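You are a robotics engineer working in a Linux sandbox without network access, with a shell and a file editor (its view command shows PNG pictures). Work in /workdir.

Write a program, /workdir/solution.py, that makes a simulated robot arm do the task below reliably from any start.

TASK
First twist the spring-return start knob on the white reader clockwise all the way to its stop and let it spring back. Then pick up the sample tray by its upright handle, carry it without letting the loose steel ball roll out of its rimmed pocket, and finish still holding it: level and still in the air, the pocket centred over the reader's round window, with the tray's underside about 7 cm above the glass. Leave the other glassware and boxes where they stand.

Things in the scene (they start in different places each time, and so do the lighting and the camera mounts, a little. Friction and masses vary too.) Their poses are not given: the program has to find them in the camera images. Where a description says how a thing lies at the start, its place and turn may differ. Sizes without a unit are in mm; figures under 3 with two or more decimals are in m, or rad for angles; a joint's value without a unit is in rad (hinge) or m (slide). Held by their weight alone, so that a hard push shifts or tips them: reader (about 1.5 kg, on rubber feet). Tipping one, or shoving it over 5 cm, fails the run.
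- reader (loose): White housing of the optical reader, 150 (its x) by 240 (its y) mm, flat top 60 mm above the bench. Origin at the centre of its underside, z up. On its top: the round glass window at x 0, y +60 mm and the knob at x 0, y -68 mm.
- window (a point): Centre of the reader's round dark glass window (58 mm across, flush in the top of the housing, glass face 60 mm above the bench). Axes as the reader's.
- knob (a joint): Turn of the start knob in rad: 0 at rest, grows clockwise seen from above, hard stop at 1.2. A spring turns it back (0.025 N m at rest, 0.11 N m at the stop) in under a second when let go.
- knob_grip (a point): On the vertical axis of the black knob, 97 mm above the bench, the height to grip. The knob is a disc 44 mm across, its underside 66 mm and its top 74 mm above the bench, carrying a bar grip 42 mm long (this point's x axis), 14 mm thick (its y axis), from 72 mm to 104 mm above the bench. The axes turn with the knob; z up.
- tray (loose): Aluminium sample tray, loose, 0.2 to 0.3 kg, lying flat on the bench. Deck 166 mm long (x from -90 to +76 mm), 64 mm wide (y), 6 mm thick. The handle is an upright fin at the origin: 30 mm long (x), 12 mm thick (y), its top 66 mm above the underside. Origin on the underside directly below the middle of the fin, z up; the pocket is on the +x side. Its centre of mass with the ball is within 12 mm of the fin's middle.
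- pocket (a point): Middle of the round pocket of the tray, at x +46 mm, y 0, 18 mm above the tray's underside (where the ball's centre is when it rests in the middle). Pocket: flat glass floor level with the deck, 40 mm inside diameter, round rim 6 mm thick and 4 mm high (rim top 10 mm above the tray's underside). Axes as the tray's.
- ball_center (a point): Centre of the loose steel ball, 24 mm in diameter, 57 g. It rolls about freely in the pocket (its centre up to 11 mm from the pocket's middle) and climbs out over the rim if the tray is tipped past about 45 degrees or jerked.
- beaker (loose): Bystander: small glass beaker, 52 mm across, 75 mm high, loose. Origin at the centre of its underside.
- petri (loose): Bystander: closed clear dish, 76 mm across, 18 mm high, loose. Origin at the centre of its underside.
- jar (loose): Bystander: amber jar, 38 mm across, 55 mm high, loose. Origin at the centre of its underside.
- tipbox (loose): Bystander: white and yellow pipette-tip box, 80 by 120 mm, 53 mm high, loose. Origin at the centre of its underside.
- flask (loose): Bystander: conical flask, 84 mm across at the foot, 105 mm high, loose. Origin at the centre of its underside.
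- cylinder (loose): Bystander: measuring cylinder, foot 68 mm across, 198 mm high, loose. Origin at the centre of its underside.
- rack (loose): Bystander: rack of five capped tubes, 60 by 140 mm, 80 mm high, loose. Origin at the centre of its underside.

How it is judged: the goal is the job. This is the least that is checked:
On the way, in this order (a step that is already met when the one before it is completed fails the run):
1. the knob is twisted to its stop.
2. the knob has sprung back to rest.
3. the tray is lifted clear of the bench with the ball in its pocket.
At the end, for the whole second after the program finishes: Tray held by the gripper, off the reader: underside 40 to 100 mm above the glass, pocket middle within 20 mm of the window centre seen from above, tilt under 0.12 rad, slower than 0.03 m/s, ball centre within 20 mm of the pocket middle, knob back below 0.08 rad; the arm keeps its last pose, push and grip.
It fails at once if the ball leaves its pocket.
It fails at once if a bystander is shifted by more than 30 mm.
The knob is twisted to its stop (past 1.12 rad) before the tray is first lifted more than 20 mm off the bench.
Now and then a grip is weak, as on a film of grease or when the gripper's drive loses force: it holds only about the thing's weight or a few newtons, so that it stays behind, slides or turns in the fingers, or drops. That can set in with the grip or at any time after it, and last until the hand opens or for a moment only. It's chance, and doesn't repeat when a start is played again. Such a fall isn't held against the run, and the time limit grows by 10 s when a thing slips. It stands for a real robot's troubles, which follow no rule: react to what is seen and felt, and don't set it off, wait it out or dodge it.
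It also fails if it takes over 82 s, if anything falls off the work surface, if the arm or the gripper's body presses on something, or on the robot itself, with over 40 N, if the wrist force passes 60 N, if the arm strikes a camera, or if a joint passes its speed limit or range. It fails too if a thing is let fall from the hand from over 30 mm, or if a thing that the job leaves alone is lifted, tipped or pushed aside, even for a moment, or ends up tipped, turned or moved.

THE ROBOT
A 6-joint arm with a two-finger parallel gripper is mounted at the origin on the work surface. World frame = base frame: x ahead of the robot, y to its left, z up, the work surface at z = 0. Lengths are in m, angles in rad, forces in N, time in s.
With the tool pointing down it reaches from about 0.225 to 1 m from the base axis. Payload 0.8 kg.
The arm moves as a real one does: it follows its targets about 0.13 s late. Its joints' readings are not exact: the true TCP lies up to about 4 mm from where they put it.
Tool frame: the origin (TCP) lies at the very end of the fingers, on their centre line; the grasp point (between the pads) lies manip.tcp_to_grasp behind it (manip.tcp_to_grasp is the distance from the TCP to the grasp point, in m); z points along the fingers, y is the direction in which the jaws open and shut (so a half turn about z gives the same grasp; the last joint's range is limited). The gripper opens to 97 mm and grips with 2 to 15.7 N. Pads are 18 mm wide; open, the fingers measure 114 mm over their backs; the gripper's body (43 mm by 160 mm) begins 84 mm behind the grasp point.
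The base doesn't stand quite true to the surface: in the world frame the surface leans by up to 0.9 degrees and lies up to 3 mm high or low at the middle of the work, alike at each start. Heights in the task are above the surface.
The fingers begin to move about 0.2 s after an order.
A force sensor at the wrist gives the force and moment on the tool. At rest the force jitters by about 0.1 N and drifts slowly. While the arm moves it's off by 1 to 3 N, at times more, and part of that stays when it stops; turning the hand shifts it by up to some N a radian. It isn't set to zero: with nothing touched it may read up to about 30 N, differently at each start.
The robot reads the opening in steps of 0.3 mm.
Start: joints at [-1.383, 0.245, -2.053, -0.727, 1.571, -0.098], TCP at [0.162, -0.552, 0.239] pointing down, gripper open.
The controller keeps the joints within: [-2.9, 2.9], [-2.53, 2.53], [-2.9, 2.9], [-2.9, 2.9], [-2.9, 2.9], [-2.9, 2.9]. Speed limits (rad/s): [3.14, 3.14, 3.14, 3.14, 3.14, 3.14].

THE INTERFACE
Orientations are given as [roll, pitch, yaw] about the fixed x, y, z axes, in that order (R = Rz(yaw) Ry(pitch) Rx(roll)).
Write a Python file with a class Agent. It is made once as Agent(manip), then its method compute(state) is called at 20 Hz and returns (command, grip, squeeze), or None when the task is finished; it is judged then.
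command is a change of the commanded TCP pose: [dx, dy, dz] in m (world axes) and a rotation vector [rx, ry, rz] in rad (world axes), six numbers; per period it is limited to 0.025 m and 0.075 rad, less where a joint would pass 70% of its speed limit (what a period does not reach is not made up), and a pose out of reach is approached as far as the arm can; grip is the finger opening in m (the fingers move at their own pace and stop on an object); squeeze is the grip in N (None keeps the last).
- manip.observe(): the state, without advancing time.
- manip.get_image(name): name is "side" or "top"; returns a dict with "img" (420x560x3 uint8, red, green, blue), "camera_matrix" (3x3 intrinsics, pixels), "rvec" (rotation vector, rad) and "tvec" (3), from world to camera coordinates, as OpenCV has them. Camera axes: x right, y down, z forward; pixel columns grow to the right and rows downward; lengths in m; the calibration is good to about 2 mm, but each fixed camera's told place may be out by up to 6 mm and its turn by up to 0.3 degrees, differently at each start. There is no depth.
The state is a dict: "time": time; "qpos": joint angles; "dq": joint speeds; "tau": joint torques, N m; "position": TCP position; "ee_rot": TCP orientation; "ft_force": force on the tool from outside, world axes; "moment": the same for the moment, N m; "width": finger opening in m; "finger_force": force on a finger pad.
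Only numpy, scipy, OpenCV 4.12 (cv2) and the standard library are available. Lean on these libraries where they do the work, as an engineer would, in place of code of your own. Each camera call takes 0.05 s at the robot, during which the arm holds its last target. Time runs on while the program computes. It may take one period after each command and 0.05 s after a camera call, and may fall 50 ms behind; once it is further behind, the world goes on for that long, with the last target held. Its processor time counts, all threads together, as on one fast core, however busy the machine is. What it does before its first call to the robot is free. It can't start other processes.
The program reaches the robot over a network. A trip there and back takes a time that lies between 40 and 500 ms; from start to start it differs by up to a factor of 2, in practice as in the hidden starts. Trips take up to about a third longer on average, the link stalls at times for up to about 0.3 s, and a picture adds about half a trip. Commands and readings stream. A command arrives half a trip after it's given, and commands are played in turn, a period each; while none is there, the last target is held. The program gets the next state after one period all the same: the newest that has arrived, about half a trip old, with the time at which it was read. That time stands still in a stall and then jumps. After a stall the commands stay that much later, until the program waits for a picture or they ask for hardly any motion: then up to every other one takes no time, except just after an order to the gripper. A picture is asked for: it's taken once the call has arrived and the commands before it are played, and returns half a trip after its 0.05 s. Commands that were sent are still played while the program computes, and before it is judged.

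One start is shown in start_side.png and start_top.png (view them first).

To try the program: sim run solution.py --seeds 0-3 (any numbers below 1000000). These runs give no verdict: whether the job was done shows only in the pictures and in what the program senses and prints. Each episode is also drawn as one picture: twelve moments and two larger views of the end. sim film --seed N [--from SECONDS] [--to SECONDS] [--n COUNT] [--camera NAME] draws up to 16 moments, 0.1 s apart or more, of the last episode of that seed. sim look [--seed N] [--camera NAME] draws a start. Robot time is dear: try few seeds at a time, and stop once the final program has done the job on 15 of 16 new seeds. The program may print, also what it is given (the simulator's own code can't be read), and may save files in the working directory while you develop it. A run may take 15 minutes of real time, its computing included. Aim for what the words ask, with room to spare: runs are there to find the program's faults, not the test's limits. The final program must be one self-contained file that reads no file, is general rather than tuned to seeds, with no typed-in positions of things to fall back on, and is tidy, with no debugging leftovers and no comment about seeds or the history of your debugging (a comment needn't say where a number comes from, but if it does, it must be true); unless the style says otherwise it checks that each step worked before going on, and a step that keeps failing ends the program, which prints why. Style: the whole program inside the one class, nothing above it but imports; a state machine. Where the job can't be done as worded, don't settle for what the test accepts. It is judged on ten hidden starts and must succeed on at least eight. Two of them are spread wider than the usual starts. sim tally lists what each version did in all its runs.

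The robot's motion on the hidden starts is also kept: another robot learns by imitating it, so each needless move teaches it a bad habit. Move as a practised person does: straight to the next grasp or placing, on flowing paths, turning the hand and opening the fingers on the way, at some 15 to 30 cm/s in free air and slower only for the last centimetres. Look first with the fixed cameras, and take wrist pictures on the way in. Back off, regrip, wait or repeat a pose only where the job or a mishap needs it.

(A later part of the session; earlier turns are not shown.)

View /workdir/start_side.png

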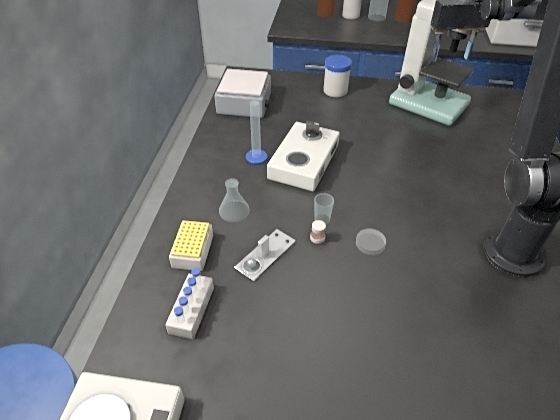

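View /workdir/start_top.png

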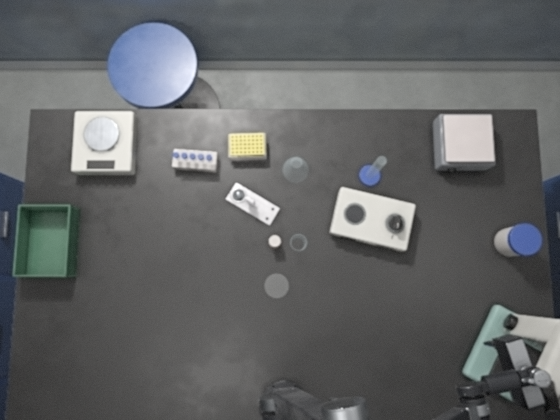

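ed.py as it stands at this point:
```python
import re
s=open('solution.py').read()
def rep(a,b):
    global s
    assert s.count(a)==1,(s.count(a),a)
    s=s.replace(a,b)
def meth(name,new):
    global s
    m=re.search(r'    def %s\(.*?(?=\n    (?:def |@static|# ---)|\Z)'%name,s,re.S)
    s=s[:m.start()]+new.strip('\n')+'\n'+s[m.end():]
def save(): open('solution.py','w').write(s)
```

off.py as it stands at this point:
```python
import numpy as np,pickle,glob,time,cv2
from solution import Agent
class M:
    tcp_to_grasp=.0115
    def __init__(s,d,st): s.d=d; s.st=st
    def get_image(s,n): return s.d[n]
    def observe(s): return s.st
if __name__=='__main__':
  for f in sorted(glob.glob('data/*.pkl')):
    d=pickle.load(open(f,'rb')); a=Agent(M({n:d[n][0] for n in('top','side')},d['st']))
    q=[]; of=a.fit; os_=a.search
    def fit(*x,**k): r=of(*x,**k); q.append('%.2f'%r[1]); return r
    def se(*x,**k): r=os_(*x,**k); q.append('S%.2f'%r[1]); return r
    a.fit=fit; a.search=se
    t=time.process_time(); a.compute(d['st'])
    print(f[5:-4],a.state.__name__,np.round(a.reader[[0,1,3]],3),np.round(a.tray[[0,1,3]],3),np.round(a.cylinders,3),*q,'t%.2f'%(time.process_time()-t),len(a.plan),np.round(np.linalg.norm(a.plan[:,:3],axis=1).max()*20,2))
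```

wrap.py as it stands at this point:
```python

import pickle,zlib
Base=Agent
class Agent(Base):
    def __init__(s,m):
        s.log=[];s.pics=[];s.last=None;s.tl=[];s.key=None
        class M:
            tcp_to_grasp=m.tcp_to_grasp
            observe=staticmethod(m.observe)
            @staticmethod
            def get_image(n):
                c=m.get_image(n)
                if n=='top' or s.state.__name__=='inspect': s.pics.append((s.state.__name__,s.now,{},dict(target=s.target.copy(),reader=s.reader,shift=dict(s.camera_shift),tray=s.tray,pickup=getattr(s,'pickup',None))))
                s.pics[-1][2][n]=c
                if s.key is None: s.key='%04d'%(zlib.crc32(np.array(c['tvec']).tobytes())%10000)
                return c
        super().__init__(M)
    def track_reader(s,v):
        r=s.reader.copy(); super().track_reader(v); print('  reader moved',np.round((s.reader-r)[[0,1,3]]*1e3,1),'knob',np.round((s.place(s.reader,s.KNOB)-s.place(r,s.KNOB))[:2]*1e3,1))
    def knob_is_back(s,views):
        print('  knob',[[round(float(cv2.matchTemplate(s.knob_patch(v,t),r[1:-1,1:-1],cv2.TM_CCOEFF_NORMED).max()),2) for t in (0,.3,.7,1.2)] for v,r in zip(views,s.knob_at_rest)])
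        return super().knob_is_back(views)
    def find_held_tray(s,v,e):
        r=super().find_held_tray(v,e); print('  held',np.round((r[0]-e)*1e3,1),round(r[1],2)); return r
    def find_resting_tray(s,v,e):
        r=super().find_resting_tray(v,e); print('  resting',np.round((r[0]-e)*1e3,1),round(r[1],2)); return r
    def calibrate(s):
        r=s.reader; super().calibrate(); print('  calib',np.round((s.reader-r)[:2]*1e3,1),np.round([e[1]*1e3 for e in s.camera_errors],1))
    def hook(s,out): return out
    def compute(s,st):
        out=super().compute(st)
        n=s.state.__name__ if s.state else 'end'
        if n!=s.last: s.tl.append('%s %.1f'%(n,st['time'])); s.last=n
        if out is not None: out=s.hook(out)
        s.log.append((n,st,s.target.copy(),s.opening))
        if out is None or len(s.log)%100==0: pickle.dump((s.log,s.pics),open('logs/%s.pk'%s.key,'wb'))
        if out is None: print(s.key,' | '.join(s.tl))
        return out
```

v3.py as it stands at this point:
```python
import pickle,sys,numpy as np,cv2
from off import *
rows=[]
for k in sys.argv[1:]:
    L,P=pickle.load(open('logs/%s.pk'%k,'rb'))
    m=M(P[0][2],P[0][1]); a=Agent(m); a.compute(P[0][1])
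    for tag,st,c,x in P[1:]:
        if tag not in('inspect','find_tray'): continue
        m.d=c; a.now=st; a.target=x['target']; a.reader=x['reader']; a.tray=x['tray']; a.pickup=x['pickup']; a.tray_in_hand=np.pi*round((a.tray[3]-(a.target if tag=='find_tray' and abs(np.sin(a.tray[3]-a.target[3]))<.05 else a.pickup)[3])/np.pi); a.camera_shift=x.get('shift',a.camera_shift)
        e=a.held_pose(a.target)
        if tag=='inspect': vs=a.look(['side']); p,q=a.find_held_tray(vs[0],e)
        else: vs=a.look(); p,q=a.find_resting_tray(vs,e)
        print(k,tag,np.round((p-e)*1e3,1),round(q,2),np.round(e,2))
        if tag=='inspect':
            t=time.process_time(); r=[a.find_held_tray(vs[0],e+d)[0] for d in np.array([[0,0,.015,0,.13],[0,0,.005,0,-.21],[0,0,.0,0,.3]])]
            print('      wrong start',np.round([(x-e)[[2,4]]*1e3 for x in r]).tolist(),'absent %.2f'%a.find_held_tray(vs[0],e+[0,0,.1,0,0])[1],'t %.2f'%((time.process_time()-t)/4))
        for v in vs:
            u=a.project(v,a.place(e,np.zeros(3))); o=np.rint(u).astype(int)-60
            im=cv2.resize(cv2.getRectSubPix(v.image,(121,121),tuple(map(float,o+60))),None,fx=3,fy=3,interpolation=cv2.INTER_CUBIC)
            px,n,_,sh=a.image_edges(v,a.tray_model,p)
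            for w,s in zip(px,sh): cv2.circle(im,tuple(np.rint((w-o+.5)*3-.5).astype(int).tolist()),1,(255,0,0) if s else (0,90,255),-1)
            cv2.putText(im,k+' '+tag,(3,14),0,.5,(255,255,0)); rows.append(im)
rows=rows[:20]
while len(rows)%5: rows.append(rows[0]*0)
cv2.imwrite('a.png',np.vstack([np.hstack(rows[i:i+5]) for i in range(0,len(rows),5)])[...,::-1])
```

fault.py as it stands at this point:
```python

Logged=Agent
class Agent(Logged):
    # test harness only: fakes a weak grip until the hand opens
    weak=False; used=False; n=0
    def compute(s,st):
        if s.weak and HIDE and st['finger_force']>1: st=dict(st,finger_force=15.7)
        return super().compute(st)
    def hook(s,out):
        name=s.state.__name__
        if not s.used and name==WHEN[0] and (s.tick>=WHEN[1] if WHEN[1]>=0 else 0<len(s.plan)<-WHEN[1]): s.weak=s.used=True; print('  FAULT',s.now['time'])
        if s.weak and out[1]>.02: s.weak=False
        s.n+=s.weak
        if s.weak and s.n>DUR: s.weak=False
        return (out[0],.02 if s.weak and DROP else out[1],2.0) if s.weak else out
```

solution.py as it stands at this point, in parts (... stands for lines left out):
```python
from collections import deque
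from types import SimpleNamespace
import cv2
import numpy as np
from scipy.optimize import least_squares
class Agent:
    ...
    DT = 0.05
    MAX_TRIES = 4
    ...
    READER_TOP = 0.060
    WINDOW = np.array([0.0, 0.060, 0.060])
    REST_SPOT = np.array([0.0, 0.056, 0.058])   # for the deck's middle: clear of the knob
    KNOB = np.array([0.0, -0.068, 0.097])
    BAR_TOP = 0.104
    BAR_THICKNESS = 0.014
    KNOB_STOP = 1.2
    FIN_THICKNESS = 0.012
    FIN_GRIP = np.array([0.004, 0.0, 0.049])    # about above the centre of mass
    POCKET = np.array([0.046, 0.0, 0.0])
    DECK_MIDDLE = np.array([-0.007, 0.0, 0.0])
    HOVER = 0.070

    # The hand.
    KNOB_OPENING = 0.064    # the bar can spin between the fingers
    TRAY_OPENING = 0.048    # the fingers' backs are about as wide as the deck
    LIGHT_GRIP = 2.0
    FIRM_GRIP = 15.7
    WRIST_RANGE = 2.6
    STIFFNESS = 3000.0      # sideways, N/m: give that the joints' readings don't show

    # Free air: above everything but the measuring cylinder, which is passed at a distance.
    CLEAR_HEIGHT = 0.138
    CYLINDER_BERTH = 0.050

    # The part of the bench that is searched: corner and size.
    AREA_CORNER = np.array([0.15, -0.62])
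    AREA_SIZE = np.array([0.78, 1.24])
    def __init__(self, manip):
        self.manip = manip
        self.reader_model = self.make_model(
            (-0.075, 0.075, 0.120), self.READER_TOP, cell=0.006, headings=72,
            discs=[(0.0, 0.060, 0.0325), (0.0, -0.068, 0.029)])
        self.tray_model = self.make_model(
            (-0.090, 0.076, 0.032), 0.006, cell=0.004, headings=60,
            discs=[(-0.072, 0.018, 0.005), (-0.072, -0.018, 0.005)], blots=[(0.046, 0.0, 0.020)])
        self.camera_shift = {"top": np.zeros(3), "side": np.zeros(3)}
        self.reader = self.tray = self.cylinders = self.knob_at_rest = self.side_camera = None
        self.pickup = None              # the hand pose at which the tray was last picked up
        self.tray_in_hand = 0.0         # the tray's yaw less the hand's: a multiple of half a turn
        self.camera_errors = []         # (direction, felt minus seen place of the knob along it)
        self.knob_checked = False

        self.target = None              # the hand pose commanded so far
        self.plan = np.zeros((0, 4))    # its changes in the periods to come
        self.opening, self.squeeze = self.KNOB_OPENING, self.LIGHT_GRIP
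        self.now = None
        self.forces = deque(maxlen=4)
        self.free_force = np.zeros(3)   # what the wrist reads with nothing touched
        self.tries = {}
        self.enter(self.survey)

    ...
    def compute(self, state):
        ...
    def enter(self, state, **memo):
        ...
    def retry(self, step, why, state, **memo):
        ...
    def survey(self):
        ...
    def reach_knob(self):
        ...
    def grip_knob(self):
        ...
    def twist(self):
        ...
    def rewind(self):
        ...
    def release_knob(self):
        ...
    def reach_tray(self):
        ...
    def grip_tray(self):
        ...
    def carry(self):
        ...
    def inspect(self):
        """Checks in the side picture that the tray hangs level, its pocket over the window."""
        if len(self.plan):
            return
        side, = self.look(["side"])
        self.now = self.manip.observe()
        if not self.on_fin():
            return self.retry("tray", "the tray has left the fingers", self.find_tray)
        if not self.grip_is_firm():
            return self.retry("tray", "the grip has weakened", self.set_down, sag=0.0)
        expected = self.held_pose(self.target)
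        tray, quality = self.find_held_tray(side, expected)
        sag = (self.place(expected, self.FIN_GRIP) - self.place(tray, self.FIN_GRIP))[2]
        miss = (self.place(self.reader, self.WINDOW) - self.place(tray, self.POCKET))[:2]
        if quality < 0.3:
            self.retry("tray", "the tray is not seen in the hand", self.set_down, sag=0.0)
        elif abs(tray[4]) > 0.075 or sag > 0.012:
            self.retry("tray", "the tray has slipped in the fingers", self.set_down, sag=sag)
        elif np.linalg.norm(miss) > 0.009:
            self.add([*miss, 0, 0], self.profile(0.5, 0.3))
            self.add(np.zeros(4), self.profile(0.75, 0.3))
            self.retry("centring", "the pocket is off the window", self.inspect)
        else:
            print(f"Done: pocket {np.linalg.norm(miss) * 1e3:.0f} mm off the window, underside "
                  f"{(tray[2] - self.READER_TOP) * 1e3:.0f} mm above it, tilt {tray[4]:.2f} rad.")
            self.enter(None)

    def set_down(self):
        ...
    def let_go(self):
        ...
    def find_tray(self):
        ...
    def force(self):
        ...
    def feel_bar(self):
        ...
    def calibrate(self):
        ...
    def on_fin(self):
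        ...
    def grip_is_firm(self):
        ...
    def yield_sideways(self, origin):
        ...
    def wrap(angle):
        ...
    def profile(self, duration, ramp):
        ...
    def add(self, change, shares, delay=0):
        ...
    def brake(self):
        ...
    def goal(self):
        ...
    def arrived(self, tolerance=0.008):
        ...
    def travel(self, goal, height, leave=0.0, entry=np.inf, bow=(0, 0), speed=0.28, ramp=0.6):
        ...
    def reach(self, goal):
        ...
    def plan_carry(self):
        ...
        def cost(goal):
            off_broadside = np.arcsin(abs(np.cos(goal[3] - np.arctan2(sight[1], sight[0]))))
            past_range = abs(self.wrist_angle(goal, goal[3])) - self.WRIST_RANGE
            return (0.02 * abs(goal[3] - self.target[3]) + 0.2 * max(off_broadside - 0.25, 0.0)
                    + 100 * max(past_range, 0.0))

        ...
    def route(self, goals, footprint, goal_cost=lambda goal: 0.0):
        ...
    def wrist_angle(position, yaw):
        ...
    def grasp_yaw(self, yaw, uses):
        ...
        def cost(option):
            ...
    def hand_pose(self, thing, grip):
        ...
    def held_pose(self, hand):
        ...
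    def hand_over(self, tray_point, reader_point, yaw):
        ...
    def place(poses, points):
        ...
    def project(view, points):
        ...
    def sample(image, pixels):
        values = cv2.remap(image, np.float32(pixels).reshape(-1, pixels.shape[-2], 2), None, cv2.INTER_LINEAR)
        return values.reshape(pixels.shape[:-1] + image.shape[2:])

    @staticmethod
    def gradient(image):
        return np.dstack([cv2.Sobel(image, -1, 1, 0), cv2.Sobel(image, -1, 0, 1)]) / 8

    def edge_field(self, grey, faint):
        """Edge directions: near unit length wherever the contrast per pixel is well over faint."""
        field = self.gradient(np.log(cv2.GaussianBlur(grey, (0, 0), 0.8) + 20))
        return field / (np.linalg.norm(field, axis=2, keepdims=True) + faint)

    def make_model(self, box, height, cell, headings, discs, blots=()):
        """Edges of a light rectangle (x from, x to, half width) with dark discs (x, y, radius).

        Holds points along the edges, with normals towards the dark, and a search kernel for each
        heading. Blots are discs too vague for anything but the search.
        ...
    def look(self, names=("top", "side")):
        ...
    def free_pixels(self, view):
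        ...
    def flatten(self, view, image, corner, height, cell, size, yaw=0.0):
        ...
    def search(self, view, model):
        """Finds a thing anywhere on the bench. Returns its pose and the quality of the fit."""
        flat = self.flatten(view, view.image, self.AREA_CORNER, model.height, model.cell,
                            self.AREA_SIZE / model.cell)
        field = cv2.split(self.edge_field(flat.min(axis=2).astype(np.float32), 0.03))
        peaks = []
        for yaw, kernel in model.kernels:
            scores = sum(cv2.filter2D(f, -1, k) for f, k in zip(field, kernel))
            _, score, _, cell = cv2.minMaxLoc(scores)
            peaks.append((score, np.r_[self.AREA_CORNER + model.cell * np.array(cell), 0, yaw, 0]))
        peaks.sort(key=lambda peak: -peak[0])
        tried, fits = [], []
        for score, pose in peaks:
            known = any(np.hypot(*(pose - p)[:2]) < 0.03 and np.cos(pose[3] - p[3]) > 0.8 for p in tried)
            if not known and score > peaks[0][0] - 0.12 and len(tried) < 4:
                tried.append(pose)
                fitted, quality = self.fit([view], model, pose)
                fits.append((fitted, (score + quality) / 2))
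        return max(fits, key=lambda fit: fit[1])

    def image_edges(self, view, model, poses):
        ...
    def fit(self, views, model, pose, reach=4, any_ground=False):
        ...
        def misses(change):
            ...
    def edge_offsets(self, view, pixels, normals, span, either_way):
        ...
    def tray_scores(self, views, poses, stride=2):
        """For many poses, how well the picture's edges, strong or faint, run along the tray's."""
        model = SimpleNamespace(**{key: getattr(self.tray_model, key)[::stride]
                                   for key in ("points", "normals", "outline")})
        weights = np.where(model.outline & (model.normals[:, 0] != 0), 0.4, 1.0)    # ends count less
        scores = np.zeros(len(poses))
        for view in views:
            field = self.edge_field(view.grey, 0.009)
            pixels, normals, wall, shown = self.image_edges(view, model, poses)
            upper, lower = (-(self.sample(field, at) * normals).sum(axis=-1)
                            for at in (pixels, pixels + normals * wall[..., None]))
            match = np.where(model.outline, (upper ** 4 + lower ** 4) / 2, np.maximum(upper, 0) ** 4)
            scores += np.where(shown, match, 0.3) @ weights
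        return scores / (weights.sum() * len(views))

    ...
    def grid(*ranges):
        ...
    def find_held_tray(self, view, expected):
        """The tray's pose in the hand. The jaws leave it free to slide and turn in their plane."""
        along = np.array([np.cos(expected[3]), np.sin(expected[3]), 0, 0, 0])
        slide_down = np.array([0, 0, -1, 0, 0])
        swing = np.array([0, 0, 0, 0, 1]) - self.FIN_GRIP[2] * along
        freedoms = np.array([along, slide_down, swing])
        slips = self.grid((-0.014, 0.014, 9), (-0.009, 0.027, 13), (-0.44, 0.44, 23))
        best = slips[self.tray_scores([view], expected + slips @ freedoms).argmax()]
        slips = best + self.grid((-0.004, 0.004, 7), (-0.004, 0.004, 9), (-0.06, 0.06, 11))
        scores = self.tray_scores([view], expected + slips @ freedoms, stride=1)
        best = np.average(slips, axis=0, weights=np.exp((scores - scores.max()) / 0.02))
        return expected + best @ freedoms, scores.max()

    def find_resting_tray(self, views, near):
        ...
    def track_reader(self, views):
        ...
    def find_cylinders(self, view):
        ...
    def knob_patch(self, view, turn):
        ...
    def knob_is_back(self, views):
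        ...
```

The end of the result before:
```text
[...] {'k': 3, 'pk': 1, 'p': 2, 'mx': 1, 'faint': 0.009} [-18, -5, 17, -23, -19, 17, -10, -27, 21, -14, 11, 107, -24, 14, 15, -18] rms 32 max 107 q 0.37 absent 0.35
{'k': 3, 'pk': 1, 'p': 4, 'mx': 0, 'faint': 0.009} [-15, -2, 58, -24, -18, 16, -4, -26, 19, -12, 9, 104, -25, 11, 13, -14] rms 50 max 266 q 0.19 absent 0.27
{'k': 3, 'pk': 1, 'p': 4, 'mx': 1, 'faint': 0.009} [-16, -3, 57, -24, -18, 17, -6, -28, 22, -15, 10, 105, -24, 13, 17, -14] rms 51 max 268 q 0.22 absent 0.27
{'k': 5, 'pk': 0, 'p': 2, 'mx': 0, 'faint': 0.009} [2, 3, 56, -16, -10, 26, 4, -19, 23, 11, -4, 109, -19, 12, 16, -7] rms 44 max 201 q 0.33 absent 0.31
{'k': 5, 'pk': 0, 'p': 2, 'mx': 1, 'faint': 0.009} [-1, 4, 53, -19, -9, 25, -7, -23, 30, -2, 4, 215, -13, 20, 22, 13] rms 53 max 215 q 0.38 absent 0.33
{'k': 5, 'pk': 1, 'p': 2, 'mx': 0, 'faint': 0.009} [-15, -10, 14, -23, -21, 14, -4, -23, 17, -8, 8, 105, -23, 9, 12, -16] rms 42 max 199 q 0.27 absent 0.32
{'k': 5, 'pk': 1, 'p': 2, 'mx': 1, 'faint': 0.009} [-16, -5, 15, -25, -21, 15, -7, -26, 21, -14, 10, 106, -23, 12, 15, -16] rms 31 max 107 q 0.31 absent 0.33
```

```bash
cd /workdir; python3 - <<'E'
from ed import *
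rep('''    def edge_field(self, grey, faint):
        """Edge directions: near unit length wherever the contrast per pixel is well over faint."""
        field = self.gradient(np.log(cv2.GaussianBlur(grey, (0, 0), 0.8) + 20))
        return field / (np.linalg.norm(field, axis=2, keepdims=True) + faint)
''','''    def edge_field(self, grey, faint, crest):
        """Edge directions, of near unit length where the contrast per pixel is well over faint.

        Lengths are taken against the strongest contrast in a square of crest pixels.
        """
        field = self.gradient(np.log(cv2.GaussianBlur(grey, (0, 0), 0.8) + 20))
        strongest = cv2.dilate(np.linalg.norm(field, axis=2), np.ones((crest, crest)))
        return field / (strongest + faint)[..., None]
''')
rep("np.float32), 0.03))","np.float32), faint=0.03, crest=1))")
rep("self.edge_field(view.grey, 0.009)","self.edge_field(view.grey, faint=0.009, crest=3)")
rep("np.where(model.outline, (upper ** 4 + lower ** 4) / 2, np.maximum(upper, 0) ** 4)","np.where(model.outline, np.maximum(abs(upper), abs(lower)), np.maximum(upper, 0)) ** 2")
meth('make_model','''
    def make_model(self, box, height, discs, cell, headings):
        """The top of a thing: a light rectangle (x from, x to, half width) with dark discs.

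        A disc is (x, y, height, radius). The model holds points along the edges, with normals
        towards the dark, and for each heading a search kernel with cells of the given size.
        """
        x0, x1, half = box
        edges = [(x, side * half, height, 0, side, 0) for side in (1, -1)
                 for x in np.arange(x0 + 0.008, x1 - 0.007, 0.006)]
        edges += [(x, y, height, side, 0, 0) for x, side in ((x0, -1), (x1, 1))
                  for y in np.arange(0.006 - half, half - 0.005, 0.004)]
        outline_count = len(edges)
        for x, y, z, radius in discs:
            for angle in np.linspace(0, 2 * np.pi, max(8, round(radius * 1200)), endpoint=False):
                c, s = np.cos(angle), np.sin(angle)
                edges.append((x + radius * c, y + radius * s, z, -c, -s, 0))
        edges = np.array(edges)

        cells = int(np.hypot(max(-x0, x1), half) / cell) + 3
        u, v = np.meshgrid(*[np.arange(-cells, cells + 1) * cell] * 2)
        kernels = []
        for yaw in np.linspace(0, 2 * np.pi, headings, endpoint=False):
            x, y = u * np.cos(yaw) + v * np.sin(yaw), v * np.cos(yaw) - u * np.sin(yaw)
            depth = np.min([x - x0, x1 - x, half - abs(y)]
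                           + [np.hypot(x - a, y - b) - radius for a, b, _, radius in discs], axis=0)
            kernel = self.gradient(np.clip(depth / cell + 0.5, 0, 1).astype(np.float32))
            kernels.append((yaw, cv2.split(kernel / np.linalg.norm(kernel, axis=2).sum())))
        return SimpleNamespace(points=edges[:, :3], normals=edges[:, 3:],
                               outline=np.arange(len(edges)) < outline_count,
                               height=height, cell=cell, kernels=kernels)
''')
rep("discs=[(0.0, 0.060, 0.0325), (0.0, -0.068, 0.029)])","discs=[(0.0, 0.060, 0.060, 0.0325), (0.0, -0.068, 0.060, 0.029)])   # window, knob")
rep("discs=[(-0.072, 0.018, 0.005), (-0.072, -0.018, 0.005)], blots=[(0.046, 0.0, 0.020)])","discs=[(-0.072, 0.018, 0.006, 0.005), (-0.072, -0.018, 0.006, 0.005),   # two dots\n                   (0.046, 0.0, 0.008, 0.020)])                                     # pocket")
rep("return expected + best @ freedoms, scores.max()","return expected + best @ freedoms")
rep("(-0.009, 0.027, 13)","(-0.012, 0.027, 14)")
rep("tray, quality = self.find_held_tray(side","tray = self.find_held_tray(side")
rep('''        if quality < 0.3:
            self.retry("tray", "the tray is not seen in the hand", self.set_down, sag=0.0)
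        elif abs(tray[4]) > 0.075 or''','''        if abs(tray[4]) > 0.065 or''')
rep("    WRIST_RANGE = 2.6\n","    WRIST_RANGE = 2.75\n")
rep("past_range = abs(self.wrist_angle(goal, goal[3])) - self.WRIST_RANGE","past_range = abs(self.wrist_angle(goal, goal[3])) + 0.25 - self.WRIST_RANGE")
save()
E
sed -i "s/r=super().find_held_tray(v,e); print('  held',np.round((r\[0\]-e)\*1e3,1),round(r\[1\],2))/r=super().find_held_tray(v,e); print('  held',np.round((r-e)*1e3,1))/" wrap.py
sed -i "s/p,q=a.find_held_tray(vs\[0\],e)/p,q=a.find_held_tray(vs[0],e),0/; /t=time.process_time(); r=/d; /wrong start/d; /^        if tag=='inspect':$/d" v3.py
sed -i "s/if s.weak and HIDE and st\['finger_force'\]>1/if s.used and s.n<DUR+12 and (s.weak or DROP) and HIDE and s.state.__name__=='carry'/; s/s.n+=s.weak/s.n+=s.used/" fault.py
python3 off.py | sed -E 's/ reach_knob//' | cut -c1-130; python3 v3.py 6968 6200 3594 3114 9424 7288
mk(){ (cat solution.py wrap.py fault.py; echo "WHEN=$2;HIDE=$3;DROP=$4;DUR=${5:-999}") > $1; }
mk f1.py "('carry',0)" 1 1 10;  mk f2.py "('carry',-6)" 1 1 4; mk f3.py "('carry',20)" 1 1 4
for p in "f1 18" "f2 19" "f3 2"; do set -- $p; sim run $1.py --seeds $2 | grep -v -e 'knob \[' -e printed; done
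```

```text
c00 [0.538 0.152 0.056] [ 0.46  -0.232  3.687] [[ 0.765 -0.337]] 0.97 0.69 S0.91 0.79 1.00 S0.89 t0.76 73 0.32
c01 [ 0.505 -0.121  5.994] [0.449 0.132 0.683] [[ 0.7   -0.305]] 0.97 0.60 S0.91 0.78 0.98 S0.87 t0.69 55 0.31
c02 [0.576 0.133 0.315] [ 0.438 -0.099  1.158] [[ 0.754 -0.321]] 0.98 0.67 S0.92 0.75 1.00 S0.90 t0.66 74 0.32
c03 [ 0.478 -0.126  5.94 ] [0.452 0.337 2.234] [[ 0.755 -0.257]] 0.96 0.66 S0.92 0.76 0.93 S0.85 t0.69 53 0.31
d0306 [0.613 0.137 6.055] [ 0.56  -0.173  0.   ] [[ 0.688 -0.282]] 0.97 0.77 S0.92 0.70 0.93 S0.87 t0.67 74 0.32
d0941 [ 0.515 -0.178  0.199] [0.553 0.137 5.75 ] [[ 0.713 -0.304]] 0.92 0.79 S0.90 0.76 0.96 S0.89 t0.72 54 0.31
d1207 [ 0.531 -0.242  5.983] [0.586 0.099 2.074] [[ 0.755 -0.266]] 1.00 0.67 S0.92 0.80 1.00 S0.90 t0.65 50 0.32
d3114 [ 0.551 -0.144  6.19 ] [0.52  0.218 1.47 ] [[ 0.695 -0.293]] 0.97 0.67 S0.92 0.77 1.00 S0.89 t0.66 57 0.31
d3594 [0.597 0.168 6.175] [ 0.493 -0.325  3.246] [[ 0.725 -0.341]] 0.85 0.69 S0.86 0.70 1.00 S0.90 t0.66 76 0.31
d3990 [0.46  0.306 6.129] [ 0.623 -0.216  2.37 ] [[ 0.748 -0.329]] 1.00 0.75 S0.93 0.88 1.00 S0.89 t0.67 80 0.32
d4626 [0.619 0.296 0.193] [ 0.577 -0.28   4.55 ] [[ 0.712 -0.28 ]] 0.97 0.63 S0.92 0.80 1.00 S0.88 t0.68 85 0.32
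d4882 [0.636 0.184 5.988] [ 0.401 -0.309  3.772] [[ 0.705 -0.259]] 0.94 0.66 S0.89 0.81 1.00 S0.90 t0.65 78 0.32
d5130 [0.461 0.197 6.115] [ 0.658 -0.073  2.059] [[ 0.729 -0.332]] 0.99 0.78 S0.92 0.82 1.00 S0.88 t0.64 73 0.31
d6200 [ 0.63  -0.174  5.961] [0.507 0.305 1.765] [[ 0.747 -0.287]] 0.96 0.69 S0.89 0.81 1.00 S0.90 t0.63 59 0.31
d6968 [0.627 0.2   0.255] [ 0.589 -0.173  3.431] [[ 0.729 -0.314]] 0.98 0.74 S0.93 0.79 1.00 S0.89 t0.64 80 0.32
d7288 [ 0.531 -0.327  6.033] [0.534 0.158 4.625] [[ 0.72  -0.266]] 0.95 0.77 S0.90 0.83 1.00 S0.88 t0.66 48 0.31
d7448 [0.431 0.288 5.979] [ 0.426 -0.281  1.834] [[ 0.706 -0.324]] 0.96 0.78 S0.91 0.70 1.00 S0.88 t0.66 78 0.32
d7450 [ 0.413 -0.169  6.193] [0.514 0.288 5.861] [[ 0.741 -0.317]] 0.94 0.75 S0.89 0.86 1.00 S0.90 t0.64 48 0.32
d7523 [0.535 0.139 6.093] [ 0.544 -0.104  5.891] [[ 0.712 -0.315]] 0.98 0.72 S0.93 0.74 1.00 S0.90 t0.65 71 0.32
d9424 [ 0.392 -0.323  5.953] [0.611 0.246 0.732] [[ 0.718 -0.317]] 0.97 0.63 S0.92 0.83 0.99 S0.89 t0.65 39 0.31
6968 inspect [ 0.3  0.1  2.1  0.  10.9] 0 [0.66 0.27 0.13 3.43 0.  ]
6200 inspect [  2.5   0.9   4.6   0.  106.7] 0 [ 0.61 -0.14  0.13  0.36  0.  ]
6200 find_tray [ 11.2  -5.5   2.  -37.5   0. ] 0.84 [ 0.66 -0.13  0.06  0.36  0.  ]
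6200 inspect [  1.1   0.4   7.9   0.  -23.7] 0 [ 0.61 -0.14  0.13  0.33  0.  ]
3594 inspect [ 2.9  0.3  1.5  0.  13.7] 0 [0.65 0.24 0.13 3.24 0.  ]
3594 find_tray [  4.8  -2.    2.  -11.7   0. ] 0.92 [0.6  0.23 0.06 3.24 0.  ]
3594 inspect [ 5.8  0.6  8.3  0.  15.3] 0 [0.65 0.24 0.13 3.24 0.  ]
3114 find_tray [  6.8  -2.4   2.  -11.9   0. ] 0.75 [ 0.57 -0.09  0.06  0.26  0.  ]
3114 inspect [  0.7   0.2   3.5   0.  -17.6] 0 [ 0.52 -0.1   0.13  0.26  0.  ]
9424 find_tray [  3.   -5.1   4.3 -30.3   0. ] 0.9 [ 0.61  0.25 -0.    0.73  0.  ]
9424 inspect [  7.9   0.8   8.    0.  -23.1] 0 [ 0.37 -0.27  0.13  0.1   0.  ]
7288 inspect [ 0.5 -0.   2.8  0.  16.6] 0 [ 0.5  -0.28  0.13  6.22  0.  ]
seed 18: ran (21.63 s, 0.52 s of it while the program computed)
  peaks (forces smoothed over 0.04 s; joint_speed as a share of its limit): {'wrist_N': 8.09, 'joint_speed': 0.35}
      calib [ 3.6 -6.1] [-4.8  3.4]
      FAULT 11.45
    12.3 s: the tray has left the fingers; trying again.
      resting [  3.5  -2.9 -75.7  -7.9   0. ] 0.91
      held [-1.  -1.7  6.8  0.  33.7]
    Done: pocket 2 mm off the window, underside 77 mm above it, tilt 0.03 rad.
    4882 reach_knob 0.0 | grip_knob 4.5 | twist 5.5 | release_knob 7.3 | reach_tray 7.7 | grip_tray 10.9 | carry 11.4 | find_tray 12.3 | reach_tray 13.0 | grip_tray 14.8 | carry 15.4 | end 20.1
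seed 18 drawn, picture: /workdir/pics/film_41_18.png
1 run
seed 19: ran (22.24 s, 1.14 s of it while the program computed)
  peaks (forces smoothed over 0.04 s; joint_speed as a share of its limit): {'wrist_N': 16.94, 'joint_speed': 0.35}
      calib [-5.4 -3.7] [-5.2 -5.5]
      FAULT 15.6333
    16.2 s: the tray has left the fingers; trying again.
      resting [  2.9  -4.5 -72.8  42.7   0. ] 0.82
      held [-1.9  0.5 12.6  0.  14.8]
    Done: pocket 2 mm off the window, underside 83 mm above it, tilt 0.01 rad.
    7448 reach_knob 0.0 | grip_knob 4.6 | twist 5.6 | release_knob 7.3 | reach_tray 7.7 | grip_tray 10.9 | carry 11.4 | find_tray 16.2 | reach_tray 16.8 | grip_tray 18.7 | carry 19.3 | end 20.7
seed 19 drawn, picture: /workdir/pics/film_42_19.png
1 run
seed 2: ran (18.74 s, 0.58 s of it while the program computed)
  peaks (forces smoothed over 0.04 s; joint_speed as a share of its limit): {'wrist_N': 18.38, 'joint_speed': 0.44}
      calib [-4.2 -5.3] [-6.3 -4.4]
      FAULT 10.5417
    11.1 s: the tray has left the fingers; trying again.
      resting [  -2.5   43.1 -135.2  182.4    0. ] 0.84
      held [  2.4   1.4   5.4   0.  -23.5]
    Done: pocket 3 mm off the window, underside 75 mm above it, tilt -0.02 rad.
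    7337 reach_knob 0.0 | grip_knob 3.4 | twist 4.3 | release_knob 6.0 | reach_tray 6.4 | grip_tray 9.0 | carry 9.5 | find_tray 11.1 | reach_tray 11.7 | grip_tray 13.8 | carry 14.3 | end 17.2
seed 2 drawn, picture: /workdir/pics/film_43_2.png
1 run
```

View /workdir/pics/film_42_19.png

View /workdir/pics/film_43_2.png

```bash
cd /workdir; cat solution.py | sed -n '60,330p'
```

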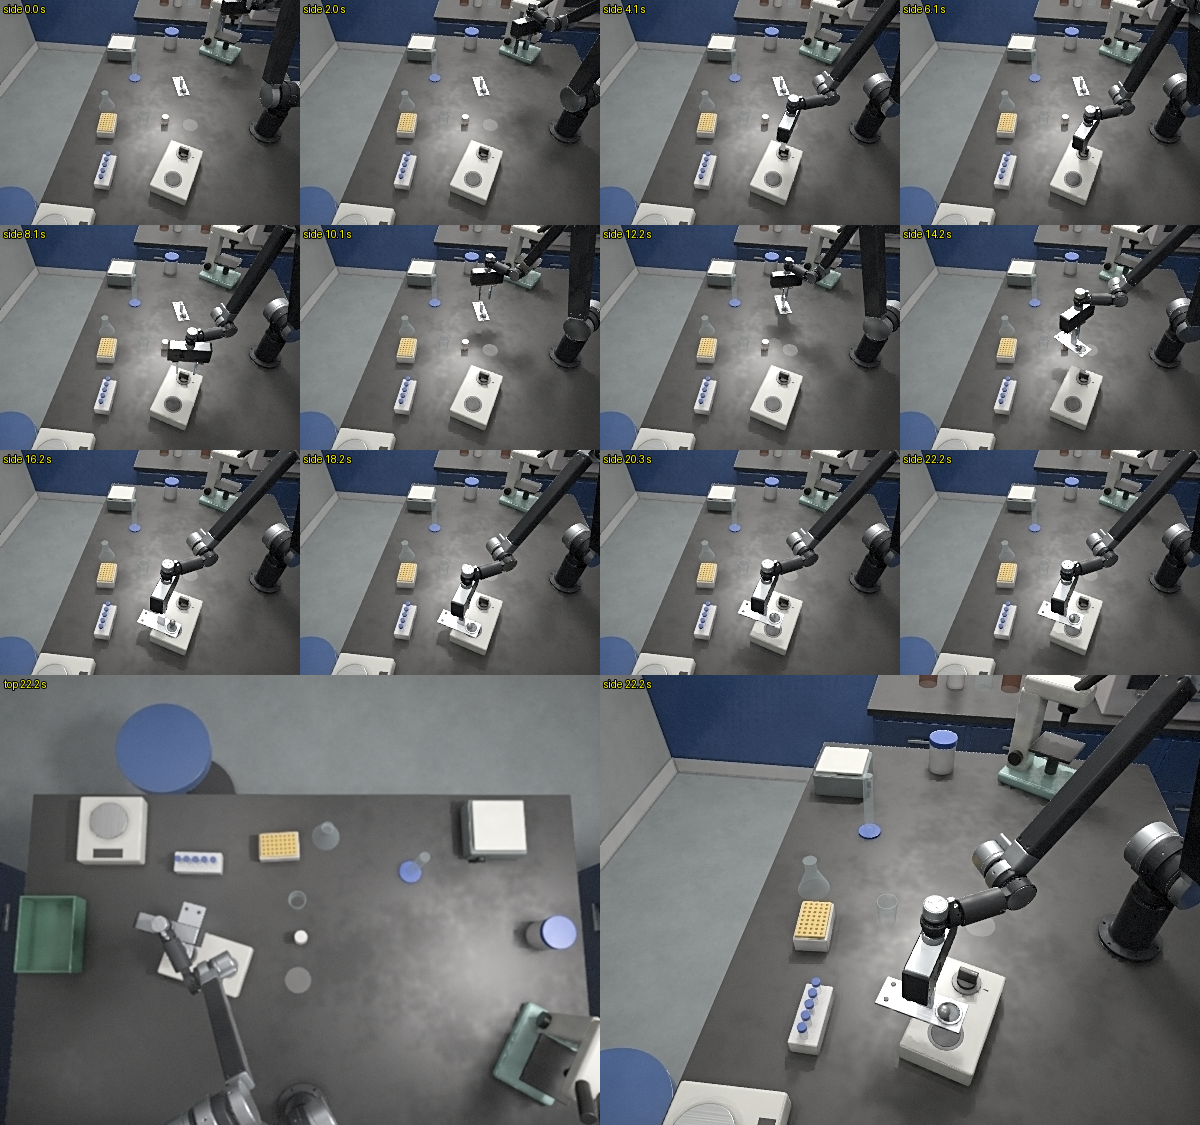

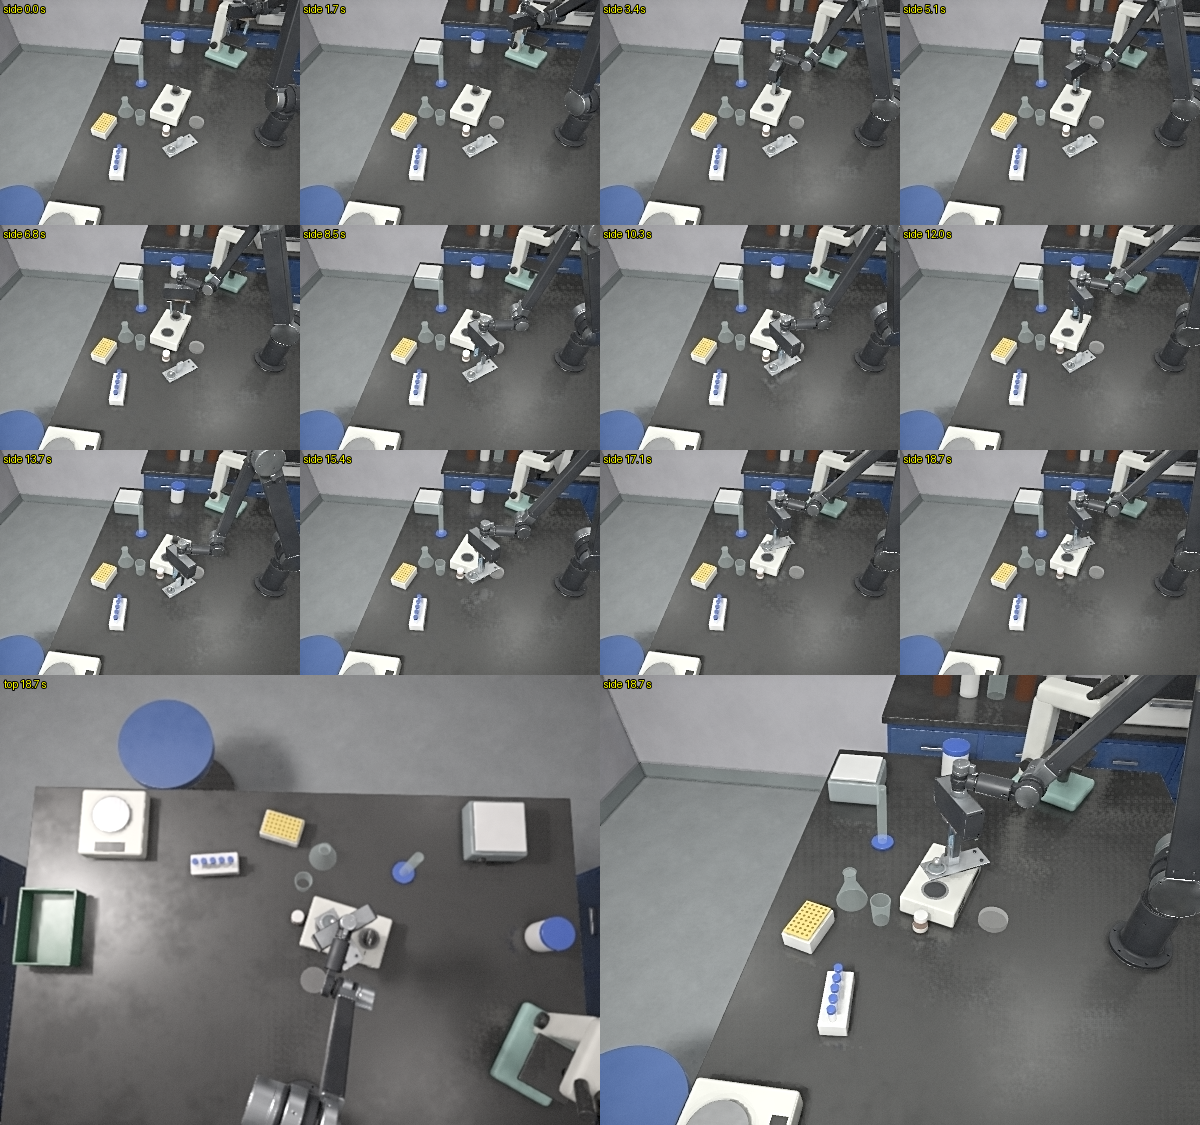

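```text
            (-0.090, 0.076, 0.032), 0.006, cell=0.004, headings=60,
            discs=[(-0.072, 0.018, 0.006, 0.005), (-0.072, -0.018, 0.006, 0.005),   # two dots
                   (0.046, 0.0, 0.008, 0.020)])                                     # pocket
        self.camera_shift = {"top": np.zeros(3), "side": np.zeros(3)}
        self.reader = self.tray = self.cylinders = self.knob_at_rest = self.side_camera = None
        self.pickup = None              # the hand pose at which the tray was last picked up
        self.tray_in_hand = 0.0         # the tray's yaw less the hand's: a multiple of half a turn
        self.camera_errors = []         # (direction, felt minus seen place of the knob along it)
        self.knob_checked = False

        self.target = None              # the hand pose commanded so far
        self.plan = np.zeros((0, 4))    # its changes in the periods to come
        self.opening, self.squeeze = self.KNOB_OPENING, self.LIGHT_GRIP
        self.now = None
        self.forces = deque(maxlen=4)
        self.free_force = np.zeros(3)   # what the wrist reads with nothing touched
        self.tries = {}
        self.enter(self.survey)

    # ------------------------------------------------------------------ state machine

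    def compute(self, state):
        self.now = state
        self.forces.append(state["ft_force"])
        if self.target is None:
            self.target = np.r_[state["position"], state["ee_rot"][2]]
        while self.state is not None:
            self.tick += 1
            self.state()
            if self.tick >= 0:      # a state just entered runs in the same period
                break
        if self.state is None:
            return None
        step = self.plan[0] if len(self.plan) else np.zeros(4)
        self.plan = self.plan[1:]
        self.target = self.target + step
        return [*step[:3], 0.0, 0.0, step[3]], self.opening, self.squeeze

    def enter(self, state, **memo):
        """Goes to a state (None ends the program); memo is what that state keeps in mind."""
        self.state, self.tick, self.memo = state, -1, SimpleNamespace(**memo)

    def retry(self, step, why, state, **memo):
        """Goes on with a recovery, or ends the program if this step keeps failing."""
        self.tries[step] = self.tries.get(step, 1) + 1
        if self.tries[step] > self.MAX_TRIES:
            print(f"Giving up on the {step}: {why}.")
            self.enter(None)
        else:
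            print(f"{self.now['time']:.1f} s: {why}; trying again.")
            self.enter(state, **memo)

    def survey(self):
        """Finds the reader, the tray and the measuring cylinder."""
        top, side = self.look()
        reader, quality = self.search(top, self.reader_model)
        if quality < 0.6:
            return self.retry("survey", "the reader is not to be seen", self.survey)

        # Each camera's told place is a little out: take the mean and shift both to agree on it.
        from_side, quality = self.fit([side], self.reader_model, reader, reach=8)
        if quality > 0.5:
            half_gap = np.r_[from_side[:2] - reader[:2], 0.0] / 2
            for view, shift in ((top, half_gap), (side, -half_gap)):
                self.camera_shift[view.name] += shift
                view.centre += shift
            reader[:3] += half_gap

        tray, quality = self.search(top, self.tray_model)
        if quality < 0.6:
            return self.retry("survey", "the tray is not to be seen", self.survey)
        self.reader, self.tray, self.side_camera = reader, tray, side.centre
        self.cylinders = self.find_cylinders(top)
        self.knob_at_rest = [self.knob_patch(view, 0.0) for view in (top, side)]
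        self.enter(self.reach_knob)

    def reach_knob(self):
        if self.tick == 0:
            goal = self.hand_pose(self.reader, self.KNOB)
            goal[3] = self.grasp_yaw(goal[3], [(goal, 0.0), (goal, -self.KNOB_STOP - 0.15)])
            self.reach(goal)
        if self.arrived():
            self.enter(self.grip_knob)

    def grip_knob(self):
        """Closes lightly; if one finger meets the bar first, moves over to centre the hand."""
        memo = self.memo
        if self.tick == 0:
            self.opening, self.squeeze = 0.0, self.LIGHT_GRIP
            memo.touching, memo.next_move = 0, 0
        if self.tick <= 4:      # the fingers have not begun to move
            self.free_force = self.force()
            return
        memo.touching = memo.touching + 1 if self.now["finger_force"] > self.LIGHT_GRIP / 2 else 0
        gap = self.now["width"] - self.BAR_THICKNESS
        if memo.touching >= 2 and self.tick >= memo.next_move and -0.003 < gap < 0.035:
            jaw, bar = self.feel_bar()
            if memo.next_move == 0:
                self.camera_errors = [(jaw, (bar - self.place(self.reader, self.KNOB)) @ jaw)]
            offset = (bar - self.now["position"]) @ jaw
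            self.add(np.r_[offset * jaw, 0.0], self.profile(0.25, 0.15))
            memo.next_move = self.tick + 14
        if memo.next_move and -0.003 < gap < 0.005:
            self.enter(self.twist)
        elif self.tick > 55:
            self.retry("knob", "the fingers did not close on the bar", self.rewind, turn=0.0)

    def twist(self):
        """Turns clockwise, yielding sideways to the knob's axis, until the stop is felt."""
        memo = self.memo
        if self.tick == 0:
            memo.start, memo.spring, memo.rest = self.target.copy(), [], 0
            self.add([0, 0, 0, -self.KNOB_STOP - 0.04], self.profile(1.7, 0.6))
        if self.tick == 5:      # by now the hand has come to the middle of the bar
            self.squeeze = self.FIRM_GRIP
        self.yield_sideways(memo.start)

        # A bar that lags behind the hand prises the pads (18 mm wide) apart.
        lag = max(self.now["width"] - self.BAR_THICKNESS, 0.0) / 0.018
        turn = self.wrap(memo.start[3] - self.now["ee_rot"][2])
        torque = self.now["moment"][2]
        if turn < self.KNOB_STOP - 0.06:
            memo.spring = memo.spring[-2:] + [torque]
        if turn - lag > self.KNOB_STOP - 0.04 and torque - np.mean(memo.spring) > 0.12:
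            self.plan = self.plan[:0]
            return self.enter(self.release_knob)

        ordered = memo.start[3] - self.target[3]
        memo.rest = 0 if len(self.plan) else memo.rest + 1
        if turn > 0.25 and abs(self.now["width"] - self.BAR_THICKNESS) > 0.004:
            self.retry("knob", "the grip on the knob gave way", self.rewind, turn=ordered)
        elif memo.rest > 6 and ordered > self.KNOB_STOP + 0.13:
            self.retry("knob", "the knob's stop was not felt", self.rewind, turn=ordered)
        elif memo.rest > 6:
            self.add([0, 0, 0, -0.05], self.profile(0.25, 0.15))

    def rewind(self):
        """Lets the knob go and turns the hand back for a new grip."""
        if self.tick == 0:
            self.plan = self.plan[:0]
            self.opening = self.KNOB_OPENING
            self.add([0, 0, 0, self.memo.turn], self.profile(1.3, 0.5), delay=8)
        if self.arrived():
            self.enter(self.grip_knob)

    def release_knob(self):
        """Lets the knob spring back. The time that the fingers take is used for a look."""
        if self.tick == 0:
            self.opening = self.KNOB_OPENING
            self.memo.felt = self.feel_bar()
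        elif self.tick == 1:
            self.track_reader(self.look())
            jaw, bar = self.memo.felt
            self.camera_errors.append((jaw, (bar - self.place(self.reader, self.KNOB)) @ jaw))
            self.calibrate()
        elif self.now["width"] > self.BAR_THICKNESS + 0.004:
            self.enter(self.reach_tray)
        elif self.tick > 40:
            print("Giving up: the fingers do not open.")
            self.enter(None)

    def reach_tray(self):
        if self.tick == 0:
            goal = self.hand_pose(self.tray, self.FIN_GRIP)
            window = self.place(self.reader, self.WINDOW)
            goal[3] = self.grasp_yaw(goal[3], [(goal, 0.0), (window, 0.0)])
            if np.all(abs(goal - self.target) < [0.005, 0.005, 0.003, 0.05]):   # still round the fin
                self.tray_in_hand = np.pi * round((self.tray[3] - goal[3]) / np.pi)
                self.tray = self.held_pose(self.target)
                return self.enter(self.grip_tray)
            self.reach(goal)
        if self.now["position"][2] > self.BAR_TOP + 0.015:
            self.opening = self.TRAY_OPENING
        if self.arrived():
            self.enter(self.grip_tray)

    def grip_tray(self):
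        """Closes on the fin. The time that the fingers take is used to check on the knob."""
        if self.tick == 0:
            self.opening, self.squeeze = 0.0, self.FIRM_GRIP
            return
        if self.tick == 1:
            self.free_force = self.force()
        if not self.knob_checked:
            views = self.look()
            self.track_reader(views)
            self.knob_checked = self.knob_is_back(views)
            if not self.knob_checked:
                self.retry("spring-back", "the knob is not seen at rest", self.grip_tray)
        elif self.on_fin() and self.grip_is_firm():
            self.enter(self.carry)
        elif self.tick > 24:
            self.retry("tray", "no firm grip on the fin", self.let_go)

    def carry(self):
        """Lifts the tray and brings its pocket over the window, minding the grip."""
        memo = self.memo
        if self.tick == 0:
            self.pickup = self.target.copy()
            self.tray_in_hand = self.tray[3] - self.target[3]
            self.plan_carry()
            memo.weak = 0
        memo.weak = 0 if self.grip_is_firm() else memo.weak + 1
        if self.now["width"] < self.FIN_THICKNESS / 2:
            self.retry("tray", "the tray has left the fingers", self.find_tray)
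        elif memo.weak > 2:
            self.retry("tray", "the grip has weakened", self.set_down, sag=0.0)
        elif self.arrived(tolerance=0.003):
            self.enter(self.inspect)

    def inspect(self):
        """Checks in the side picture that the tray hangs level, its pocket over the window."""
        if len(self.plan):
            return
        side, = self.look(["side"])
        self.now = self.manip.observe()
        if not self.on_fin():
            return self.retry("tray", "the tray has left the fingers", self.find_tray)
        if not self.grip_is_firm():
            return self.retry("tray", "the grip has weakened", self.set_down, sag=0.0)
        expected = self.held_pose(self.target)
        tray = self.find_held_tray(side, expected)
        sag = (self.place(expected, self.FIN_GRIP) - self.place(tray, self.FIN_GRIP))[2]
        miss = (self.place(self.reader, self.WINDOW) - self.place(tray, self.POCKET))[:2]
        if abs(tray[4]) > 0.065 or sag > 0.012:
            self.retry("tray", "the tray has slipped in the fingers", self.set_down, sag=sag)
        elif np.linalg.norm(miss) > 0.009:
            self.add([*miss, 0, 0], self.profile(0.5, 0.3))
            self.add(np.zeros(4), self.profile(0.75, 0.3))
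            self.retry("centring", "the pocket is off the window", self.inspect)
        else:
            print(f"Done: pocket {np.linalg.norm(miss) * 1e3:.0f} mm off the window, underside "
                  f"{(tray[2] - self.READER_TOP) * 1e3:.0f} mm above it, tilt {tray[4]:.2f} rad.")
            self.enter(None)

    def set_down(self):
        """Puts a slipping tray on the nearer safe place: where it came from, or the reader."""
        memo = self.memo
        if self.tick == 0:
            self.brake()
            here = self.goal()
            on_reader = self.hand_over(self.DECK_MIDDLE, self.REST_SPOT, here[3])
            memo.spot = min((self.pickup, on_reader), key=lambda p: np.hypot(*(p - here)[:2]))
            above = memo.spot + [0, 0, max(memo.sag, 0.0) + 0.010, 0]
            above[2] = min(above[2], max(here[2], memo.spot[2]))
            if np.hypot(*(above - here)[:2]) < 0.015:
                self.add(above - here, self.profile(abs(above - here)[2] / 0.15 + 0.4, 0.4))
            else:
                self.travel(above, here[2], entry=here[2] - 0.020, speed=0.25)
        height = self.target[2] - memo.spot[2]
        pressing = (self.force() - self.free_force)[2] > 3.0
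        if self.now["width"] < self.FIN_THICKNESS / 2:
            self.enter(self.find_tray)
        elif height < 0.0005 or height < 0.025 and pressing:
            self.plan = self.plan[:0]
            self.tray = self.held_pose(np.r_[self.target[:2], memo.spot[2:]])
            self.enter(self.let_go)
        elif len(self.plan) < 3:    # feel the way down
            self.add([0, 0, -0.025 * self.DT, 0], np.ones(1))

    def let_go(self):
        """Opens the hand round the fin of the resting tray, for a new grip."""
        self.opening = self.TRAY_OPENING
        if self.now["width"] > self.TRAY_OPENING - 0.004 or self.tick > 40:
            self.enter(self.find_tray, near=self.tray)

    def find_tray(self):
        """Looks for the tray below the hand, and failing that all over the bench."""
        memo = self.memo
        if self.tick == 0:
            self.brake()
```

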